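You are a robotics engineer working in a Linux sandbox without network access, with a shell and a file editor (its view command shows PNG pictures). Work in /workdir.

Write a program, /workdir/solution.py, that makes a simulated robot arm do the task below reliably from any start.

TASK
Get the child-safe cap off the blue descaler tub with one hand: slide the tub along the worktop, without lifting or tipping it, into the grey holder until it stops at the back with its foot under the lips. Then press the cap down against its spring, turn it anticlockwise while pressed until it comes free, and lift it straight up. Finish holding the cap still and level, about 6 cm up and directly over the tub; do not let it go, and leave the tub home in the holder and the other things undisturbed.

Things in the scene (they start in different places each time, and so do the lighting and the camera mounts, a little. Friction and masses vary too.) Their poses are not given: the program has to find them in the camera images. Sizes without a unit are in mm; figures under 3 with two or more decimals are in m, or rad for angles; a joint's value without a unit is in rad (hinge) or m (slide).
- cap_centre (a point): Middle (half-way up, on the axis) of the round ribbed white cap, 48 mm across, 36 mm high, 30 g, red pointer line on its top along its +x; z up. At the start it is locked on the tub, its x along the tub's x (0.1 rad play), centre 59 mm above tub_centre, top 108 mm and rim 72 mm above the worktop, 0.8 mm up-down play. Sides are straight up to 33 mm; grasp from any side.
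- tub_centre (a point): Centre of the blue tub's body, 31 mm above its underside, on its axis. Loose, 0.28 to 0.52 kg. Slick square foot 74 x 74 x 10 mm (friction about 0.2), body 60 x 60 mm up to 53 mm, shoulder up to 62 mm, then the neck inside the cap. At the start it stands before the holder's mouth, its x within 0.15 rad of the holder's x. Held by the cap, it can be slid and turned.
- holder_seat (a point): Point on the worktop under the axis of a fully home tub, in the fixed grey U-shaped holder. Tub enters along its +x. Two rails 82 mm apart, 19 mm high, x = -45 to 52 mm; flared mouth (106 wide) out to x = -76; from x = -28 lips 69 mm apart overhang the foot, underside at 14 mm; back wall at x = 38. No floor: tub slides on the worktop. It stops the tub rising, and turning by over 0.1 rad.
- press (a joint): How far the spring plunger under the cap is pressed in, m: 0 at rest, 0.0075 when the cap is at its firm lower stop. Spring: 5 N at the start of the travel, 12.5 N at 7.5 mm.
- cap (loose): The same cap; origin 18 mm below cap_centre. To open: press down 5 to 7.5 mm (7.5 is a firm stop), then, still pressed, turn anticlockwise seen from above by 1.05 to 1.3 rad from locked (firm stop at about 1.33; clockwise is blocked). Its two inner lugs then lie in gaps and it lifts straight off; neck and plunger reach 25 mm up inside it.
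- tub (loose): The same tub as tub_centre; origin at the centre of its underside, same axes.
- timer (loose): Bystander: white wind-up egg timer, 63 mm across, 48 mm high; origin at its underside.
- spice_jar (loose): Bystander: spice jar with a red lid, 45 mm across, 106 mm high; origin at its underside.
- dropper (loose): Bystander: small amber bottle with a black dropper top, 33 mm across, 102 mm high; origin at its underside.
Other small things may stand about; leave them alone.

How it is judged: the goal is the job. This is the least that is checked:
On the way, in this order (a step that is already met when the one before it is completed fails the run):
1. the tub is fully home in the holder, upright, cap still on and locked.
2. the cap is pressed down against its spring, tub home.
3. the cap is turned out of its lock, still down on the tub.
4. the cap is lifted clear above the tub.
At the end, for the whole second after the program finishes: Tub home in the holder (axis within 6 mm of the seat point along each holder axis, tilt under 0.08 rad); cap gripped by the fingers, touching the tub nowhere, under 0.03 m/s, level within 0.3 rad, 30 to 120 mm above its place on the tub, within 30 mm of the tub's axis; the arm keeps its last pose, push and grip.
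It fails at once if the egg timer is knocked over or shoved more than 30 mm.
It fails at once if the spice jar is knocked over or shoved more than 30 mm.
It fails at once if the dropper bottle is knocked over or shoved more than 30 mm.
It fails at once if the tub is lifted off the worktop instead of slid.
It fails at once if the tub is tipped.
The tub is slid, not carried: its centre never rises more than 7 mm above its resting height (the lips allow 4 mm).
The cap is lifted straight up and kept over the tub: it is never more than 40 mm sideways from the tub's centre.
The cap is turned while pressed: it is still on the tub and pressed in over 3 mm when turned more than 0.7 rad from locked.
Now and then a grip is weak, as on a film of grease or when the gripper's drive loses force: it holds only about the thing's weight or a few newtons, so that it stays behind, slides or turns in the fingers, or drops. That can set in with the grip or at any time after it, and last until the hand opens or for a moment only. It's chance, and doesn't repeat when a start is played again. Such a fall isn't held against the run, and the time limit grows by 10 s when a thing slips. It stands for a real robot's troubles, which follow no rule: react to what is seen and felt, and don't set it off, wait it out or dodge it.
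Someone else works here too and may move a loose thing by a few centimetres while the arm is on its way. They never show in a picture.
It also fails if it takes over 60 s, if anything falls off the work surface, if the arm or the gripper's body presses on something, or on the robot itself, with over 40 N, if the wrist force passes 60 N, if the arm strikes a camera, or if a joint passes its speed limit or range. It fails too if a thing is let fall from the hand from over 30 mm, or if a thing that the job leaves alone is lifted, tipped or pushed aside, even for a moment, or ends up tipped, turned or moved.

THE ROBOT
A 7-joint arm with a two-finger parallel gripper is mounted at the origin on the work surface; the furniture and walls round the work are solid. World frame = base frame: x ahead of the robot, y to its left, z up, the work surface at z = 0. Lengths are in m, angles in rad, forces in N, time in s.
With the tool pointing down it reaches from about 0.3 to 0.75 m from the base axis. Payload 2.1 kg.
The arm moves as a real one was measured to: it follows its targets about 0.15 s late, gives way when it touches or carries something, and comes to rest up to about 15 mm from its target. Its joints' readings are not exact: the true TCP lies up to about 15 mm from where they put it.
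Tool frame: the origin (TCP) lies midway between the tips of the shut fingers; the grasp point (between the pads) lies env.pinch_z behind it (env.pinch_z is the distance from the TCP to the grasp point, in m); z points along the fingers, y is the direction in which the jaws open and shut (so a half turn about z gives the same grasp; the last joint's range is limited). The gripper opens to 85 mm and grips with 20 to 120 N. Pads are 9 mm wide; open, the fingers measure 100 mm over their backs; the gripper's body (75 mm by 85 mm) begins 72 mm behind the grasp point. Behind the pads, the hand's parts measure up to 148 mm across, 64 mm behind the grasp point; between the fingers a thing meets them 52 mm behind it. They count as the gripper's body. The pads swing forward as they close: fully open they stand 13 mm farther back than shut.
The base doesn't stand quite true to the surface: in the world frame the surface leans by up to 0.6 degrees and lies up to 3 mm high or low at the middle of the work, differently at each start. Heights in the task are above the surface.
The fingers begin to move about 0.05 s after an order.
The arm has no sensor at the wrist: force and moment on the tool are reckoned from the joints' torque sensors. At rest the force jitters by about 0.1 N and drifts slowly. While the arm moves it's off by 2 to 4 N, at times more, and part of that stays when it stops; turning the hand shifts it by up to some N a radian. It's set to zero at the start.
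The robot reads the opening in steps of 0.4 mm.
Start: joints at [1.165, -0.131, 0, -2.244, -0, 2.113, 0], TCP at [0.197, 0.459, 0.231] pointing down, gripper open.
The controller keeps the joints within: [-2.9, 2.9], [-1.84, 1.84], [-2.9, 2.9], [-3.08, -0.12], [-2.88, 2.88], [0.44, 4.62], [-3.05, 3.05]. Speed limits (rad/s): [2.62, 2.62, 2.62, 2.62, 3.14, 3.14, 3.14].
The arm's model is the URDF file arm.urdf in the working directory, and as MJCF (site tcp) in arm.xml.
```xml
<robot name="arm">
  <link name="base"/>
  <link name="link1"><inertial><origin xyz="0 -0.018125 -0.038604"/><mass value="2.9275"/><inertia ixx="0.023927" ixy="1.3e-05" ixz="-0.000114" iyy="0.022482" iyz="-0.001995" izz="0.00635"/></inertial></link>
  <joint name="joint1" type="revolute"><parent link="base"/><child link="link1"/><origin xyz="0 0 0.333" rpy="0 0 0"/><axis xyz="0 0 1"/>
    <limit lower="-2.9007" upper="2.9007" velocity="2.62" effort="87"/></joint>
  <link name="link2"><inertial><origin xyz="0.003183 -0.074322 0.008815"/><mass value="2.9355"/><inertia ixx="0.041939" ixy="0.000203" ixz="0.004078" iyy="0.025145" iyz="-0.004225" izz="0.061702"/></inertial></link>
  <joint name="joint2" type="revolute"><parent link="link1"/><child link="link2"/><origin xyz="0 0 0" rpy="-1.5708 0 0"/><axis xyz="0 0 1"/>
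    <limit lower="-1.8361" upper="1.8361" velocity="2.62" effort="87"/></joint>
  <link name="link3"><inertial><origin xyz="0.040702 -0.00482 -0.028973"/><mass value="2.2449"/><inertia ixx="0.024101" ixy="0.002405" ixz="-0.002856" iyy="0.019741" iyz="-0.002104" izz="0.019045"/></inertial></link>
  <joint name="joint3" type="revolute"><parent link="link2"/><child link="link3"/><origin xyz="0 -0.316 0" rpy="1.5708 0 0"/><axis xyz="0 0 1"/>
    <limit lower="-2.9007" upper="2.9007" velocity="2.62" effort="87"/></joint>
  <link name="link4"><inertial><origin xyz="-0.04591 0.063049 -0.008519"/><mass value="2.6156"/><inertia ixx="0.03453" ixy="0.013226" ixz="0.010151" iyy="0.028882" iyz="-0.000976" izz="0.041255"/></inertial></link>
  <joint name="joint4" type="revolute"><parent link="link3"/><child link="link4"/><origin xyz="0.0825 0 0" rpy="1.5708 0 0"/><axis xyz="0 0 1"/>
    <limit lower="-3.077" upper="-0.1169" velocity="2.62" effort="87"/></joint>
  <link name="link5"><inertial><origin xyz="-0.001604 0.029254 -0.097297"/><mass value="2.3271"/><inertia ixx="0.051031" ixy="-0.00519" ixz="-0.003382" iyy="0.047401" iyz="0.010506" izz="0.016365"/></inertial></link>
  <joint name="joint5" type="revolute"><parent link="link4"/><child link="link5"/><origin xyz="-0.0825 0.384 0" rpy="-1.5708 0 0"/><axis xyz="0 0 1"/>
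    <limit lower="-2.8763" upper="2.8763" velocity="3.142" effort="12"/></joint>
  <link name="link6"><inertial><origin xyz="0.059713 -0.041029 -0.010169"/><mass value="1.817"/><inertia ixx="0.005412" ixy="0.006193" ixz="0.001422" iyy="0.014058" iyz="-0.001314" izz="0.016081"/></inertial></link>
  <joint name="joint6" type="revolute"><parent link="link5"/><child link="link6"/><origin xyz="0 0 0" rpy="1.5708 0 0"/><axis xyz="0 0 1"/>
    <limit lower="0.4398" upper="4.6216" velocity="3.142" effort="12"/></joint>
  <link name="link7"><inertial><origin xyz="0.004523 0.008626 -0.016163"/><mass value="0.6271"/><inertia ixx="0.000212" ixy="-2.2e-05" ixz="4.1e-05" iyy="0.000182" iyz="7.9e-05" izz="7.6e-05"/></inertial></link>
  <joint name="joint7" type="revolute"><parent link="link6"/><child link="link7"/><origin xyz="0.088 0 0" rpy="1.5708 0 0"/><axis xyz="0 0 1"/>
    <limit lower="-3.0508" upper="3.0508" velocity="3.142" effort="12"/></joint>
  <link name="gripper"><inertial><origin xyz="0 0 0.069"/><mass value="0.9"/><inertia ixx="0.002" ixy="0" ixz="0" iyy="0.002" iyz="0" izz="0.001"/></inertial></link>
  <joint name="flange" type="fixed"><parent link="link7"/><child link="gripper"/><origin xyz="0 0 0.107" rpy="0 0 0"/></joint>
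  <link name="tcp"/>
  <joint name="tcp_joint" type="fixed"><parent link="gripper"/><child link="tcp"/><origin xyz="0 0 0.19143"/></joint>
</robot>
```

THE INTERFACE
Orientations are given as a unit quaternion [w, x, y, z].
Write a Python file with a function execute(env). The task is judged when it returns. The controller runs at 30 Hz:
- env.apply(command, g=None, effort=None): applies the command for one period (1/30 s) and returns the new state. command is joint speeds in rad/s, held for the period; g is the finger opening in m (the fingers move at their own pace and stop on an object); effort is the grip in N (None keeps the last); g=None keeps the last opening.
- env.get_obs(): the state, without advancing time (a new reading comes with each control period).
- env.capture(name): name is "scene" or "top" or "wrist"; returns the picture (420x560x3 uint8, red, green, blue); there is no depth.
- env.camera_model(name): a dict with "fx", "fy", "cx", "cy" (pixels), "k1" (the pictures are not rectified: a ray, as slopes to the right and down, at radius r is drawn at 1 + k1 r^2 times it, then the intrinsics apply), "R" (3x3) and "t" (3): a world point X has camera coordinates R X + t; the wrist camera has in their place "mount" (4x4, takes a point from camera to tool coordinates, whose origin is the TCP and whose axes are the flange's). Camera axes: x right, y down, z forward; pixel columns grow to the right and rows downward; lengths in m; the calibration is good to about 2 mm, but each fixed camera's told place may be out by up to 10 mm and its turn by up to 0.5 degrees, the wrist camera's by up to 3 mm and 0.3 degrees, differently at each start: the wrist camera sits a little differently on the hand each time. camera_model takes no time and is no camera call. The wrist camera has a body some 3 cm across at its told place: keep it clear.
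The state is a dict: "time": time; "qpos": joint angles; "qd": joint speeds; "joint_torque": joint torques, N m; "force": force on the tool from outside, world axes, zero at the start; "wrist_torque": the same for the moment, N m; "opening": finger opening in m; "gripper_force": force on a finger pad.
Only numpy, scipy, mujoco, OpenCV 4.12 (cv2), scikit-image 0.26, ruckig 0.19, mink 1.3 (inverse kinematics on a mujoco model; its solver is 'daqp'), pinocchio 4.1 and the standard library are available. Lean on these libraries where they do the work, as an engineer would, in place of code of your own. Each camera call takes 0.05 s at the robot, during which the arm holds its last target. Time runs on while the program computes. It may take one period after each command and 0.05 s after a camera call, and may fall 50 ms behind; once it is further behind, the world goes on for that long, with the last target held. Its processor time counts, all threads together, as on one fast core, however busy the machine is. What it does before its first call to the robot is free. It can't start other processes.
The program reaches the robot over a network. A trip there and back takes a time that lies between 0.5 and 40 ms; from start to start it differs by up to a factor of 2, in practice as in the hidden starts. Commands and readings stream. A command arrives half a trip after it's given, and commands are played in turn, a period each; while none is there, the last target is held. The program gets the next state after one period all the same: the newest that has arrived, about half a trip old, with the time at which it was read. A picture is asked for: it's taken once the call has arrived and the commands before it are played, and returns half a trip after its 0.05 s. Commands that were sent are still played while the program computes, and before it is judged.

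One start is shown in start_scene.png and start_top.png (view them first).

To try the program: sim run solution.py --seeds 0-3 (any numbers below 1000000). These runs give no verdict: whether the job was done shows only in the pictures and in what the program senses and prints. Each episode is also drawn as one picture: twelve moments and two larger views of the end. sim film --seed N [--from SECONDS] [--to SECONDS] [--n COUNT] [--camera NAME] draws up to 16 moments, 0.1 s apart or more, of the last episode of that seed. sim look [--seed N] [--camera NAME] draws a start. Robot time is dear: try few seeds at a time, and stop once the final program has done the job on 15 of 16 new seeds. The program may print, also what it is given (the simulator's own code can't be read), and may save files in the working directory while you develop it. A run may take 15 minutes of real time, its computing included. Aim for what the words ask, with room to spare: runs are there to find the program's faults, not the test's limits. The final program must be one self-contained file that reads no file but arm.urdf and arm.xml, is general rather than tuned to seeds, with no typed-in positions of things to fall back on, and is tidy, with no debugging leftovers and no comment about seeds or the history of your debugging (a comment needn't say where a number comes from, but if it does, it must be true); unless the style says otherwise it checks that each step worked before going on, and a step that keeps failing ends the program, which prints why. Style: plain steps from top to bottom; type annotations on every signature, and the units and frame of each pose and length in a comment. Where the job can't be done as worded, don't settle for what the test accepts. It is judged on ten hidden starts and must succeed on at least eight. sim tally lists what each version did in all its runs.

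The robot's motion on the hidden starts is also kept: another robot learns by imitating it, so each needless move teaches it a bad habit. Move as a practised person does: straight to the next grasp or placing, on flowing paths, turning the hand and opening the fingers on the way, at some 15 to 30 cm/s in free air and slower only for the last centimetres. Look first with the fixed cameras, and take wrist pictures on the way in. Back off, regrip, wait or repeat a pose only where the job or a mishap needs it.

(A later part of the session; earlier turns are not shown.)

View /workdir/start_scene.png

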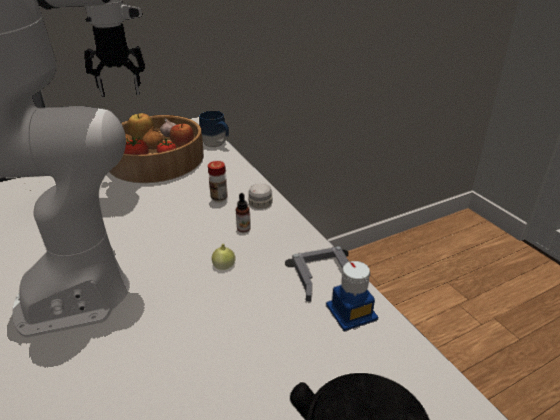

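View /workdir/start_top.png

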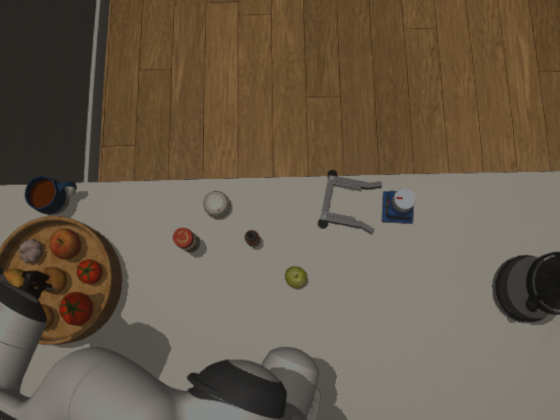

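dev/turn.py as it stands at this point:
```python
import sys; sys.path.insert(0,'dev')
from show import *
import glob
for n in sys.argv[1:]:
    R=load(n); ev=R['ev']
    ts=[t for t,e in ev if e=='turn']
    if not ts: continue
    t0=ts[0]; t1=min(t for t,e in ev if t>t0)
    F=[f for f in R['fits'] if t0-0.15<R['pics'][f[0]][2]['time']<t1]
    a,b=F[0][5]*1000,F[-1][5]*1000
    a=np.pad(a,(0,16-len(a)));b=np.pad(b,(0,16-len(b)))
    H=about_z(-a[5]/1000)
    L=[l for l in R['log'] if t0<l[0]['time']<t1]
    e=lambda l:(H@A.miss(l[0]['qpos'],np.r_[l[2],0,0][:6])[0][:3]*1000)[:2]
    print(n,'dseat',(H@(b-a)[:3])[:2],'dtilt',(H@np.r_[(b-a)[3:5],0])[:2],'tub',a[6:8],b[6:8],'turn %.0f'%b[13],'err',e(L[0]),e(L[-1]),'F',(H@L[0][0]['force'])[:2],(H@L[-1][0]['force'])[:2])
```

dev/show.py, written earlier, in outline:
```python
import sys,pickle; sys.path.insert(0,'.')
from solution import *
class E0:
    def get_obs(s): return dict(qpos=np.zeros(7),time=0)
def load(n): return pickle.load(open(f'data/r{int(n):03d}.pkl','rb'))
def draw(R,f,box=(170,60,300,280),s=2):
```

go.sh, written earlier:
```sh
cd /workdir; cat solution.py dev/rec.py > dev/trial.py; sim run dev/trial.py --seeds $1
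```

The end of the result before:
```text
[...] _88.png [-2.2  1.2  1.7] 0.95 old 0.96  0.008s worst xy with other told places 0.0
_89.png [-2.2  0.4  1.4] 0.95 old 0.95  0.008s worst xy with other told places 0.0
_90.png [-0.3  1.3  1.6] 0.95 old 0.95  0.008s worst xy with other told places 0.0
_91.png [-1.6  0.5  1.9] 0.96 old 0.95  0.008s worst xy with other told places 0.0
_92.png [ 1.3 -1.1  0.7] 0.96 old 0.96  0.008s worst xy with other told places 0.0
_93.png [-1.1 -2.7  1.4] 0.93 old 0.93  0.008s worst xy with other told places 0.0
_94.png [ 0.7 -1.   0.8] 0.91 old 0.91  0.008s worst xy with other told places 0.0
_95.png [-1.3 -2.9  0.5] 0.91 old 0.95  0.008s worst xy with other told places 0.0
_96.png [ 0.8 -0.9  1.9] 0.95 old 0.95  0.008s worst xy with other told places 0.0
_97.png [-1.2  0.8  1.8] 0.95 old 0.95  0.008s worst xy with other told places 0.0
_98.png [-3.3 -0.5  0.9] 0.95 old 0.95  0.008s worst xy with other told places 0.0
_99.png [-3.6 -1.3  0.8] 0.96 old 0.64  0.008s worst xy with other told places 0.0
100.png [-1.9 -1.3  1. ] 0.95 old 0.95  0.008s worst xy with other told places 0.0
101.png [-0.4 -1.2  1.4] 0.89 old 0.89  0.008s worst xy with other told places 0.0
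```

```bash
cd /workdir && awk 'length>120' solution.py; bash dev/go.sh 212 && python dev/turn.py 24; sim run solution.py --seeds 216-219
```

```text
seed 212: ran (11.25 s, 0.21 s of it while the program computed)
  peaks (forces smoothed over 0.04 s; joint_speed as a share of its limit): {'wrist_N': 21.41, 'joint_speed': 0.51}
  printed:
    Done: the tub is at (1.2, 0.4) mm from the seat; the cap is turned 1.22 rad and held 58 mm up, 2 mm from the tub's axis.
    data/r024.pkl survey@0.0 reach@0.3 grip@4.2 slide_home@4.6 press@6.3 turn@7.0 lift@8.5 end 9.9
seed 212 drawn, picture: /workdir/pics/film_41_212.png
1 run
24 dseat [0.5 0.3] dtilt [ 5.  -9.3] tub [ 0.6 -1.3] [1.3 0.1] turn 1226 err [-1.3 -0.7] [-1.5 -0.6] F [-2.  -1.9] [2.1 3.4]
seed 216: ran (10.89 s, 0.12 s of it while the program computed)
  peaks (forces smoothed over 0.04 s; joint_speed as a share of its limit): {'wrist_N': 21.97, 'joint_speed': 0.51}
  printed:
    Done: the tub is at (1.3, 0.4) mm from the seat; the cap is turned 1.21 rad and held 58 mm up, 1 mm from the tub's axis.
seed 217: ran (11.0 s, 0.2 s of it while the program computed)
  peaks (forces smoothed over 0.04 s; joint_speed as a share of its limit): {'wrist_N': 21.7, 'joint_speed': 0.52}
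  printed:
    Done: the tub is at (1.0, 0.1) mm from the seat; the cap is turned 1.22 rad and held 58 mm up, 2 mm from the tub's axis.
seed 218: ran (13.02 s, 0.13 s of it while the program computed)
  peaks (forces smoothed over 0.04 s; joint_speed as a share of its limit): {'wrist_N': 17.05, 'joint_speed': 0.5}
  printed:
    Mishap: the cap slipped in the fingers.
    Done: the tub is at (1.2, 1.0) mm from the seat; the cap is turned 1.25 rad and held 59 mm up, 1 mm from the tub's axis.
seed 219: ran (11.07 s, 0.1 s of it while the program computed)
  peaks (forces smoothed over 0.04 s; joint_speed as a share of its limit): {'wrist_N': 22.18, 'joint_speed': 0.5}
  printed:
    Done: the tub is at (1.3, 0.9) mm from the seat; the cap is turned 1.20 rad and held 58 mm up, 2 mm from the tub's axis.
seed 216 drawn, picture: /workdir/pics/film_45_216.png
seed 217 drawn, picture: /workdir/pics/film_45_217.png
seed 218 drawn, picture: /workdir/pics/film_45_218.png
seed 219 drawn, picture: /workdir/pics/film_45_219.png
4 run
```

```bash
cd /workdir && sim film --seed 218 --from 4.4 --to 11.9 --n 16 --camera wrist; sim run solution.py --seeds 220-223
```

```text
picture: /workdir/pics/part_1_218.png
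seed 220: ran (11.22 s, 0.21 s of it while the program computed)
  peaks (forces smoothed over 0.04 s; joint_speed as a share of its limit): {'wrist_N': 21.7, 'joint_speed': 0.51}
  printed:
    Done: the tub is at (1.0, 1.0) mm from the seat; the cap is turned 1.21 rad and held 58 mm up, 3 mm from the tub's axis.
seed 221: ran (11.13 s, 0.19 s of it while the program computed)
  peaks (forces smoothed over 0.04 s; joint_speed as a share of its limit): {'wrist_N': 22.08, 'joint_speed': 0.5}
  printed:
    Done: the tub is at (1.0, 0.9) mm from the seat; the cap is turned 1.20 rad and held 58 mm up, 2 mm from the tub's axis.
seed 222: ran (15.28 s, 0.23 s of it while the program computed)
  peaks (forces smoothed over 0.04 s; joint_speed as a share of its limit): {'wrist_N': 21.48, 'joint_speed': 0.5}
  printed:
    Mishap: the cap slipped in the fingers.
    Done: the tub is at (1.1, 0.2) mm from the seat; the cap is turned 1.20 rad and held 58 mm up, 1 mm from the tub's axis.
seed 223: ran (11.0 s, 0.2 s of it while the program computed)
  peaks (forces smoothed over 0.04 s; joint_speed as a share of its limit): {'wrist_N': 21.66, 'joint_speed': 0.5}
  printed:
    Done: the tub is at (0.8, 0.0) mm from the seat; the cap is turned 1.20 rad and held 58 mm up, 2 mm from the tub's axis.
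seed 220 drawn, picture: /workdir/pics/film_49_220.png
seed 221 drawn, picture: /workdir/pics/film_49_221.png
seed 222 drawn, picture: /workdir/pics/film_49_222.png
seed 223 drawn, picture: /workdir/pics/film_49_223.png
4 run
```

View /workdir/pics/part_1_218.png

```bash
cd /workdir && sim film --seed 222 --from 6.5 --to 14 --n 16 --camera wrist
```

View /workdir/pics/part_2_222.png

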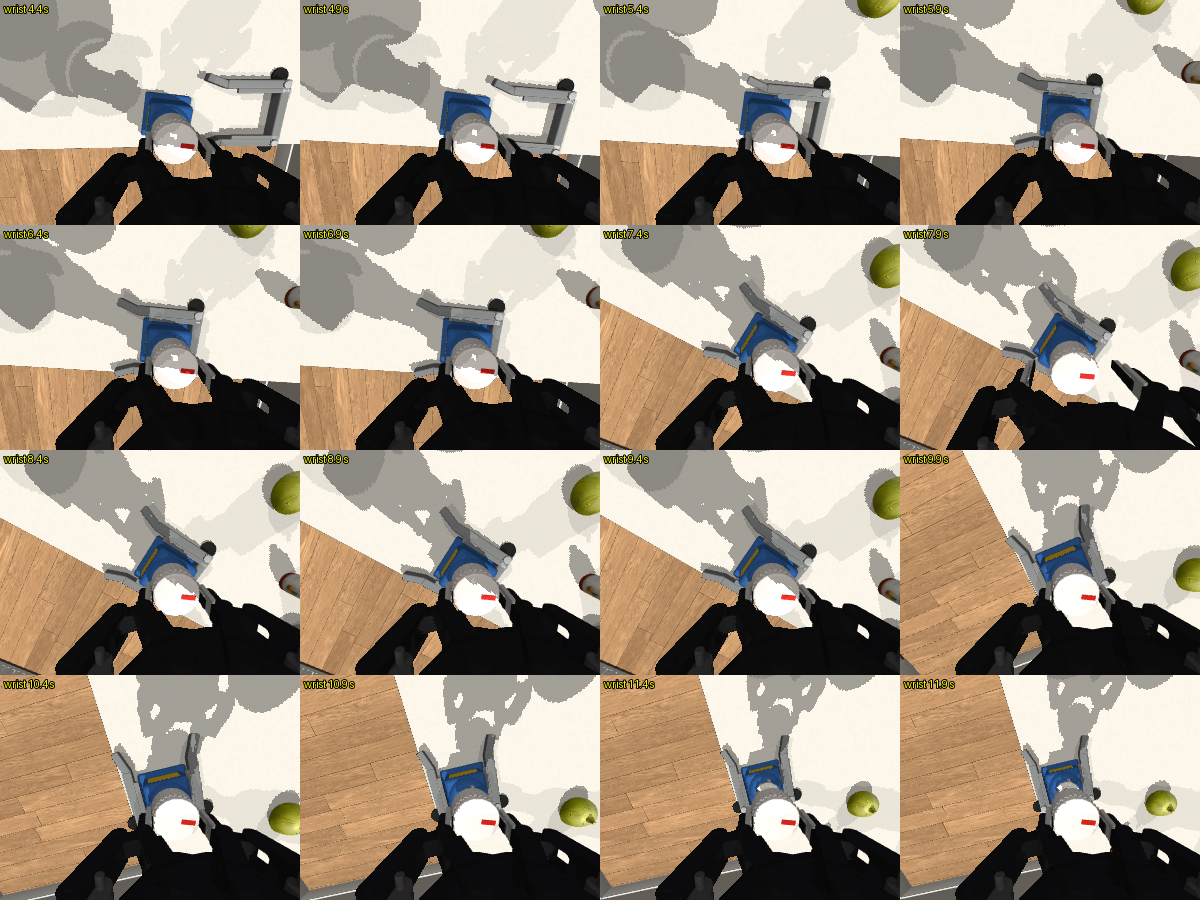

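```text
picture: /workdir/pics/part_2_222.png
```

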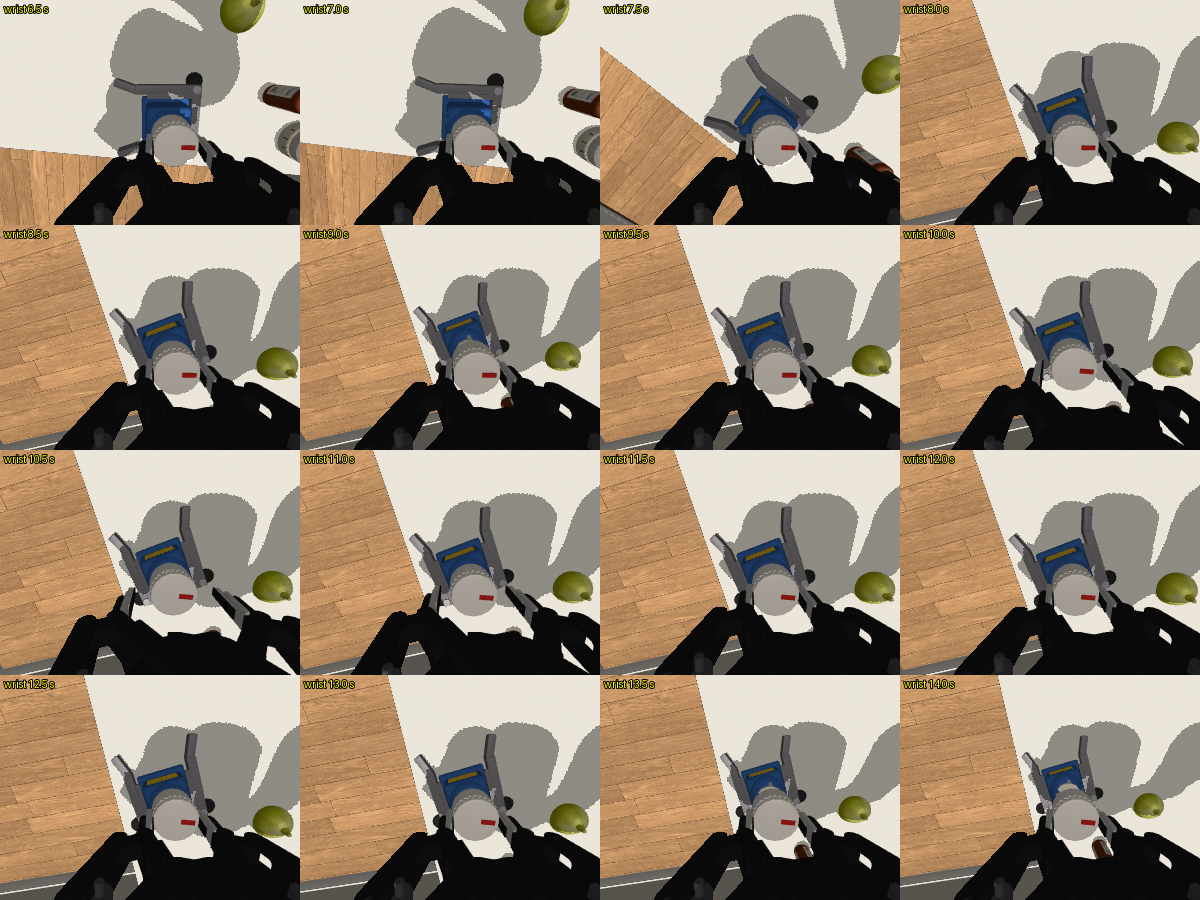

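```bash
cd /workdir && bash dev/go.sh 218; bash dev/go.sh 222; cat > dev/drift.py <<'E'
import sys; sys.path.insert(0,'dev')
from show import *
for n in sys.argv[1:]:
    R=load(n); ev=R['ev']; c=R['cams']['wrist']
    tg=[t for t,e in ev if e=='grip'][0]
    te=min([t for t,e in ev if 'FAILED' in e and t>tg]+[99])
    P=[p for p in R['pics'] if p[0]=='wrist' and tg<p[2]['time']<=te and p[2]['opening']<.06]
    m=None; out=[]
    for p in P:
        v=View(p[1],c,np.eye(3),np.zeros(3)); q=find_pointer(v,np.array([350.,272.]) if m is None else m,40)
        if q is None: out.append('none'); continue
        if m is None: m=q.mean(0)
        d=q.mean(0)-m; out.append('%.1f,%.1f(%d)'%(*d,len(q)))
    print(n,' '.join(out))
E
python dev/drift.py 3 4 5 6 7 8 9 17 18 23 24 25 26
```

```text
seed 218: ran (10.93 s, 0.13 s of it while the program computed)
  peaks (forces smoothed over 0.04 s; joint_speed as a share of its limit): {'wrist_N': 21.07, 'joint_speed': 0.5}
  printed:
    Done: the tub is at (1.2, 0.1) mm from the seat; the cap is turned 1.19 rad and held 58 mm up, 2 mm from the tub's axis.
    data/r025.pkl survey@0.0 reach@0.3 grip@4.0 slide_home@4.4 press@6.0 turn@6.7 lift@8.2 end 9.6
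seed 218 drawn, picture: /workdir/pics/film_50_218.png
1 run
seed 222: ran (12.1 s, 0.2 s of it while the program computed)
  peaks (forces smoothed over 0.04 s; joint_speed as a share of its limit): {'wrist_N': 20.59, 'joint_speed': 0.51}
  printed:
    Mishap: the grip went weak.
    Done: the tub is at (1.3, -0.1) mm from the seat; the cap is turned 1.21 rad and held 58 mm up, 2 mm from the tub's axis.
    data/r026.pkl survey@0.0 reach@0.3 grip@3.9 slide_home@4.4 slide_home FAILED the grip went weak@4.6 let_go@4.6 reach_again@4.8 grip@5.1 slide_home@5.5 press@7.1 turn@7.9 lift@9.3 end 10.8
seed 222 drawn, picture: /workdir/pics/film_51_222.png
1 run
3 0.0,0.0(227) -0.0,0.0(224) -0.0,0.1(228) -0.1,0.0(231) -0.0,0.1(227) -0.2,-0.0(228) 0.2,0.3(233) 0.3,0.4(234) 0.4,0.6(238) 0.3,0.7(241) 0.3,0.7(241) 0.2,0.7(242) 0.5,0.5(236) 0.5,0.5(234) 0.5,0.6(236) 0.5,0.5(235) 0.6,0.5(233) 0.5,0.5(234)
4 0.0,0.0(234) -0.3,0.1(233) 0.4,1.0(234) 0.3,1.0(235) 0.5,1.1(234) 0.3,1.0(238) 0.4,1.1(233) 0.4,1.1(235) 0.5,1.1(237) 0.6,1.3(234) 0.6,1.3(237) 0.5,1.3(238) 0.6,1.3(232) 0.6,1.2(236) 0.6,1.2(236) 0.6,1.2(235) 0.6,1.2(235)
5 0.0,0.0(230) 0.0,0.0(230) 0.1,0.0(231) 0.0,0.0(230) -0.0,0.0(232) -0.1,0.0(233) 0.2,0.1(229) 0.1,0.2(230) 0.2,0.2(230) 0.0,0.2(232) 0.1,0.3(238) 0.1,0.3(239) 0.1,0.1(237) 0.1,0.0(238) 0.2,0.1(241) 0.2,0.1(241) 0.2,0.1(240) 0.2,0.1(240)
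6 0.0,0.0(239) -0.2,-0.0(238) -0.0,0.0(241) -0.1,0.1(240) -0.2,-0.0(240) -0.1,0.2(239) -0.1,0.2(236) -0.1,0.2(237) -0.1,0.4(238) -0.1,0.5(246) -0.1,0.5(243) -0.0,0.2(245) -0.1,0.2(245) -0.0,0.3(244) 0.0,0.2(245) 0.1,0.3(246)
7 0.0,0.0(236) -0.1,0.0(235) -0.1,0.1(237) -0.0,0.0(237) -0.1,0.0(238) -0.0,0.1(240) 0.0,0.2(241) 0.0,0.2(239) 0.1,0.2(240) 0.1,0.3(242) 0.0,0.3(238) 0.1,0.1(239) 0.1,0.1(240) 0.1,0.1(240) 0.1,0.2(241) -0.0,0.2(243)
8 0.0,0.0(239) -0.0,-0.1(243) -0.0,-0.0(241) -0.1,-0.1(242) -0.0,-0.0(241) -0.0,0.1(240) -0.1,0.1(240) -0.0,0.1(240) -0.1,0.1(242) -0.1,0.2(240) -0.1,0.2(242) 0.0,-0.0(241) 0.0,0.0(239) -0.0,0.0(241) -0.0,0.0(241) -0.0,0.1(239)
9 0.0,0.0(237)
17 0.0,0.0(233) -0.1,0.0(232) -0.4,0.2(224) -0.5,0.2(223) -0.4,0.2(224) -0.5,0.3(226) -0.5,0.3(226) -0.5,0.3(226) -0.5,0.4(233) -0.1,0.3(235) 0.0,0.5(230) -0.3,0.2(230) -0.4,0.2(228) -0.4,0.2(228) 0.6,0.7(233) -8.6,-27.5(89)
18 0.0,0.0(236) -0.0,0.0(238)
23 0.0,0.0(236) -0.1,-0.0(235) -0.1,-0.0(236) -0.1,-0.1(236) -0.2,-0.1(234) -0.1,0.1(236) -0.1,0.1(235) 0.0,0.2(238) 0.1,0.6(255) 0.2,0.7(250) 0.2,0.7(248) 0.4,0.2(253) 0.3,0.2(255) 0.3,0.2(256) 0.4,0.2(253) 0.4,0.1(252)
24 0.0,0.0(238) 0.0,-0.0(237) -0.1,-0.0(236) -0.2,-0.0(235) -0.4,-0.0(228) -0.4,0.1(230) -0.5,0.1(230) -0.1,0.2(236) -0.1,0.3(235) -0.1,0.3(237) -0.0,0.4(246) 0.2,0.2(254) 0.1,0.3(257) 0.1,0.2(252) 0.2,0.2(255) 0.2,0.1(250)
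25 0.0,0.0(235) -0.0,0.2(246) -0.1,0.2(247) -0.1,0.2(247) -0.1,0.2(246) -0.1,0.3(245) -0.1,0.3(245) -0.1,0.4(249) -0.1,0.4(247) -0.1,0.5(246) -0.0,0.5(244) -0.1,0.2(241) 0.0,0.3(242) -0.0,0.2(241) -0.0,0.3(242) -0.1,0.3(245)
26 0.0,0.0(225)
```

```bash
cd /workdir && sim run solution.py --seeds 224-227 | grep -v drawn; sim run solution.py --seeds 228-231
```

```text
seed 224: ran (11.01 s, 0.05 s of it while the program computed)
  peaks (forces smoothed over 0.04 s; joint_speed as a share of its limit): {'wrist_N': 21.29, 'joint_speed': 0.52}
  printed:
    Done: the tub is at (1.2, 2.2) mm from the seat; the cap is turned 1.20 rad and held 58 mm up, 2 mm from the tub's axis.
seed 225: ran (10.88 s, 0.12 s of it while the program computed)
  peaks (forces smoothed over 0.04 s; joint_speed as a share of its limit): {'wrist_N': 21.44, 'joint_speed': 0.51}
  printed:
    Done: the tub is at (1.2, -0.1) mm from the seat; the cap is turned 1.20 rad and held 58 mm up, 2 mm from the tub's axis.
seed 226: ran (11.02 s, 0.19 s of it while the program computed)
  peaks (forces smoothed over 0.04 s; joint_speed as a share of its limit): {'wrist_N': 21.71, 'joint_speed': 0.51}
  printed:
    Done: the tub is at (1.3, -0.2) mm from the seat; the cap is turned 1.20 rad and held 58 mm up, 1 mm from the tub's axis.
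seed 227: ran (11.0 s, 0.12 s of it while the program computed)
  peaks (forces smoothed over 0.04 s; joint_speed as a share of its limit): {'wrist_N': 19.75, 'joint_speed': 0.51}
  printed:
    Done: the tub is at (1.0, 0.8) mm from the seat; the cap is turned 1.21 rad and held 58 mm up, 2 mm from the tub's axis.
4 run
seed 228: ran (11.08 s, 0.21 s of it while the program computed)
  peaks (forces smoothed over 0.04 s; joint_speed as a share of its limit): {'wrist_N': 20.41, 'joint_speed': 0.5}
  printed:
    Done: the tub is at (1.3, 1.0) mm from the seat; the cap is turned 1.20 rad and held 58 mm up, 1 mm from the tub's axis.
seed 229: ran (10.8 s, 0.2 s of it while the program computed)
  peaks (forces smoothed over 0.04 s; joint_speed as a share of its limit): {'wrist_N': 20.89, 'joint_speed': 0.51}
  printed:
    Done: the tub is at (1.1, 0.1) mm from the seat; the cap is turned 1.21 rad and held 58 mm up, 2 mm from the tub's axis.
seed 230: ran (11.03 s, 0.21 s of it while the program computed)
  peaks (forces smoothed over 0.04 s; joint_speed as a share of its limit): {'wrist_N': 21.35, 'joint_speed': 0.52}
  printed:
    Done: the tub is at (1.3, 2.1) mm from the seat; the cap is turned 1.21 rad and held 58 mm up, 2 mm from the tub's axis.
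seed 231: ran (10.76 s, 0.12 s of it while the program computed)
  peaks (forces smoothed over 0.04 s; joint_speed as a share of its limit): {'wrist_N': 21.35, 'joint_speed': 0.5}
  printed:
    Done: the tub is at (0.7, 0.2) mm from the seat; the cap is turned 1.20 rad and held 58 mm up, 1 mm from the tub's axis.
seed 228 drawn, picture: /workdir/pics/film_59_228.png
seed 229 drawn, picture: /workdir/pics/film_59_229.png
seed 230 drawn, picture: /workdir/pics/film_59_230.png
seed 231 drawn, picture: /workdir/pics/film_59_231.png
4 run
```

```bash
cd /workdir && python - <<'E'
import cv2,glob,numpy as np
ims=[]
for s in range(216,232):
    f=sorted(glob.glob(f'pics/film_*_{s}.png'),key=lambda f:int(f.split('_')[1]))[0]
    a=cv2.imread(f)
    t=np.hstack([a[30:225,60:260],a[480:675,960:1160],cv2.resize(a[760:1060,190:490],(195,195))])
    cv2.putText(t,str(s),(3,185),0,.6,(0,0,255),2); ims.append(t)
ims+=[0*ims[0]]*2
cv2.imwrite('dev/a.png',np.vstack([np.hstack(ims[i:i+3]) for i in range(0,18,3)]))
E
sim tally | tail -30; grep -n -i "seed\|debug\|TODO" solution.py
```

View /workdir/dev/a.png

```text
versions 1-10: 15 runs
version 11, dev/inj_12.py: 1 runs, on seeds 12; peak wrist force 21 N, highest fall 0 mm, largest shift of a thing to be left alone 0 mm
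version 12, dev/inj_13.py: 1 runs, on seeds 13; peak wrist force 19 N, highest fall 0 mm, largest shift of a thing to be left alone 0 mm
version 13, dev/inj_14.py: 1 runs, on seeds 14; peak wrist force 21 N, highest fall 28 mm, largest shift of a thing to be left alone 0 mm
version 14, dev/mv_t.py: 1 runs, on seeds 15; peak wrist force 18 N, highest fall 0 mm, largest shift of a thing to be left alone 0 mm
version 15, dev/inj_11.py: 1 runs, on seeds 11; peak wrist force 22 N, highest fall 20 mm, largest shift of a thing to be left alone 0 mm
version 16, dev/inj_16.py: 1 runs, on seeds 16; peak wrist force 21 N, highest fall 0 mm, largest shift of a thing to be left alone 0 mm
version 17, dev/mv_t.py: 1 runs, on seeds 15; peak wrist force 20 N, highest fall 0 mm, largest shift of a thing to be left alone 0 mm
version 18, dev/inj_14.py: 1 runs, on seeds 14; peak wrist force 21 N, highest fall 28 mm, largest shift of a thing to be left alone 0 mm
version 19, solution.py: 16 runs, on seeds 200-215; peak wrist force 23 N, highest fall 0 mm, largest shift of a thing to be left alone 0 mm
version 20, dev/trial.py: 1 runs, on seeds 212; peak wrist force 24 N, highest fall 0 mm, largest shift of a thing to be left alone 0 mm
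version 21, dev/trial.py: 3 runs, on seeds 212,218,222; peak wrist force 21 N, highest fall 0 mm, largest shift of a thing to be left alone 0 mm
version 22, solution.py as it stands: 16 runs, on seeds 216-231; peak wrist force 22 N, highest fall 1 mm, largest shift of a thing to be left alone 0 mm
```

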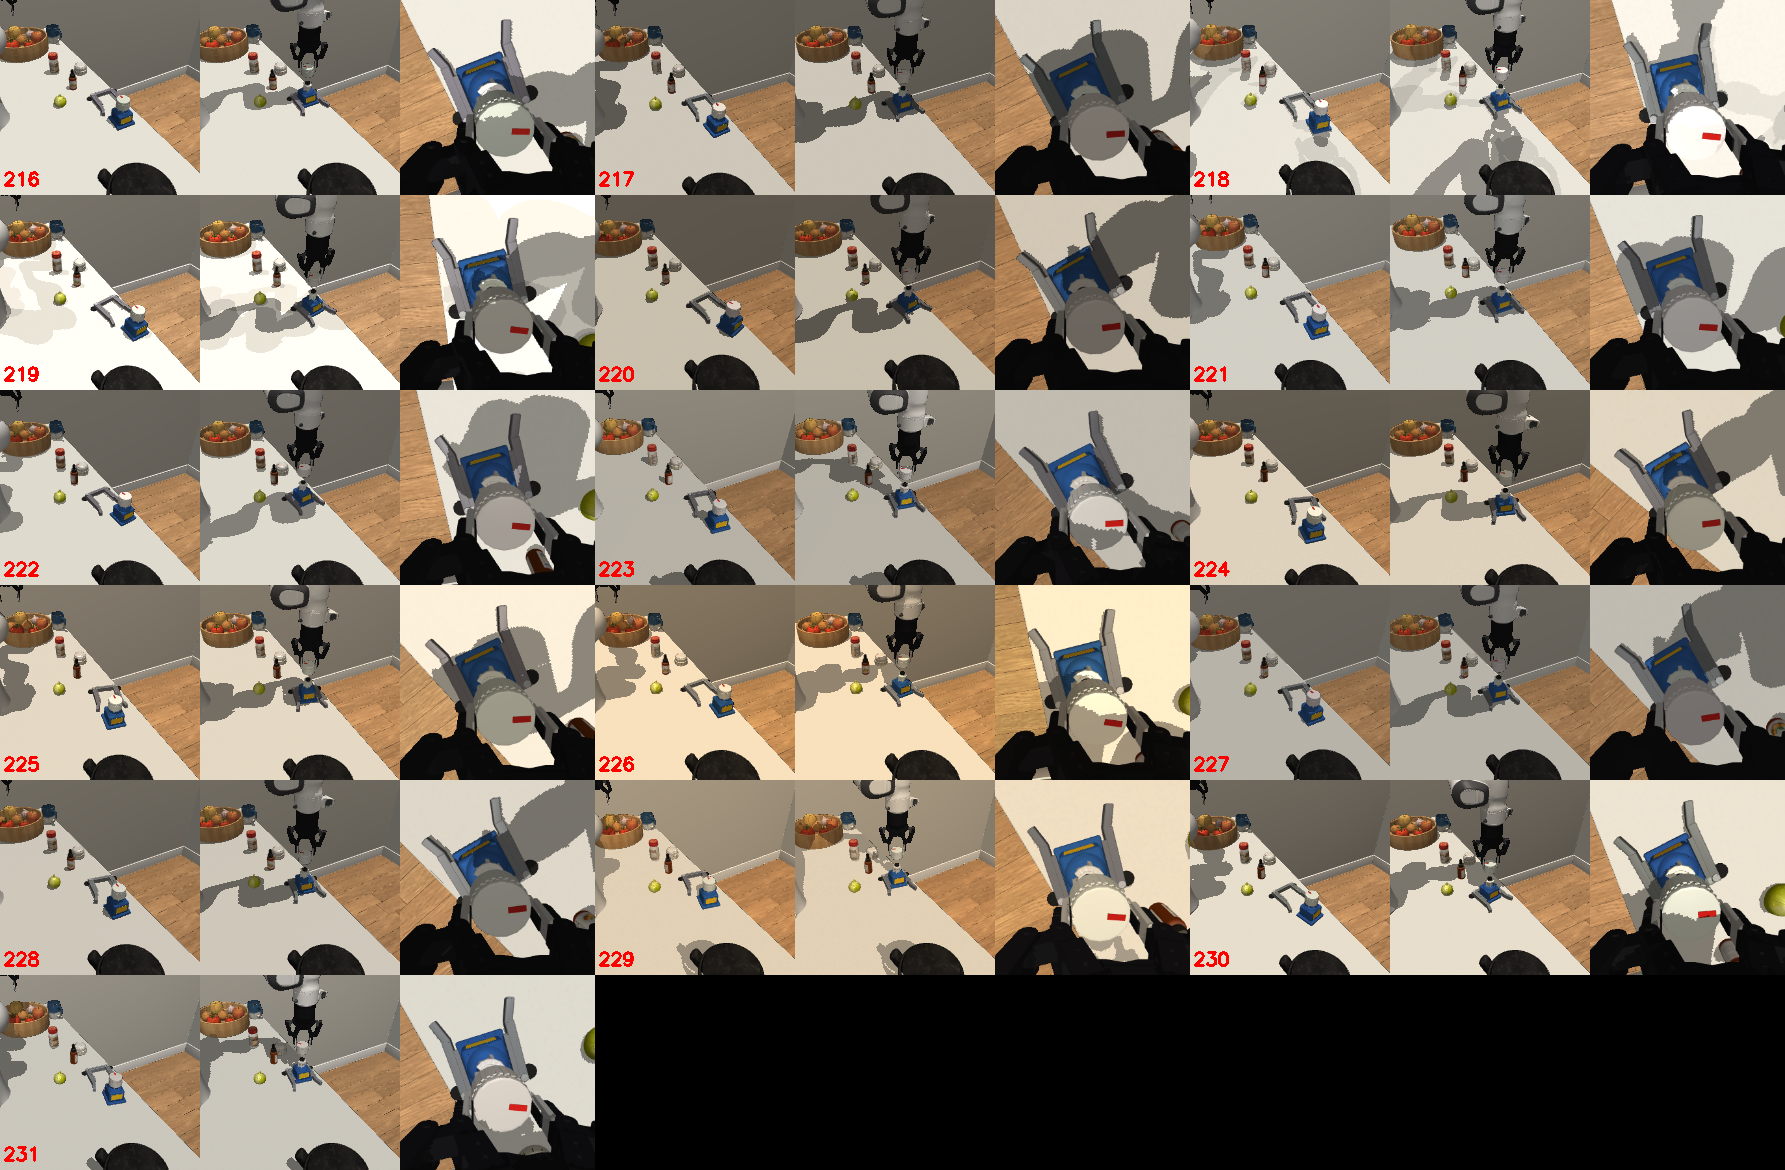

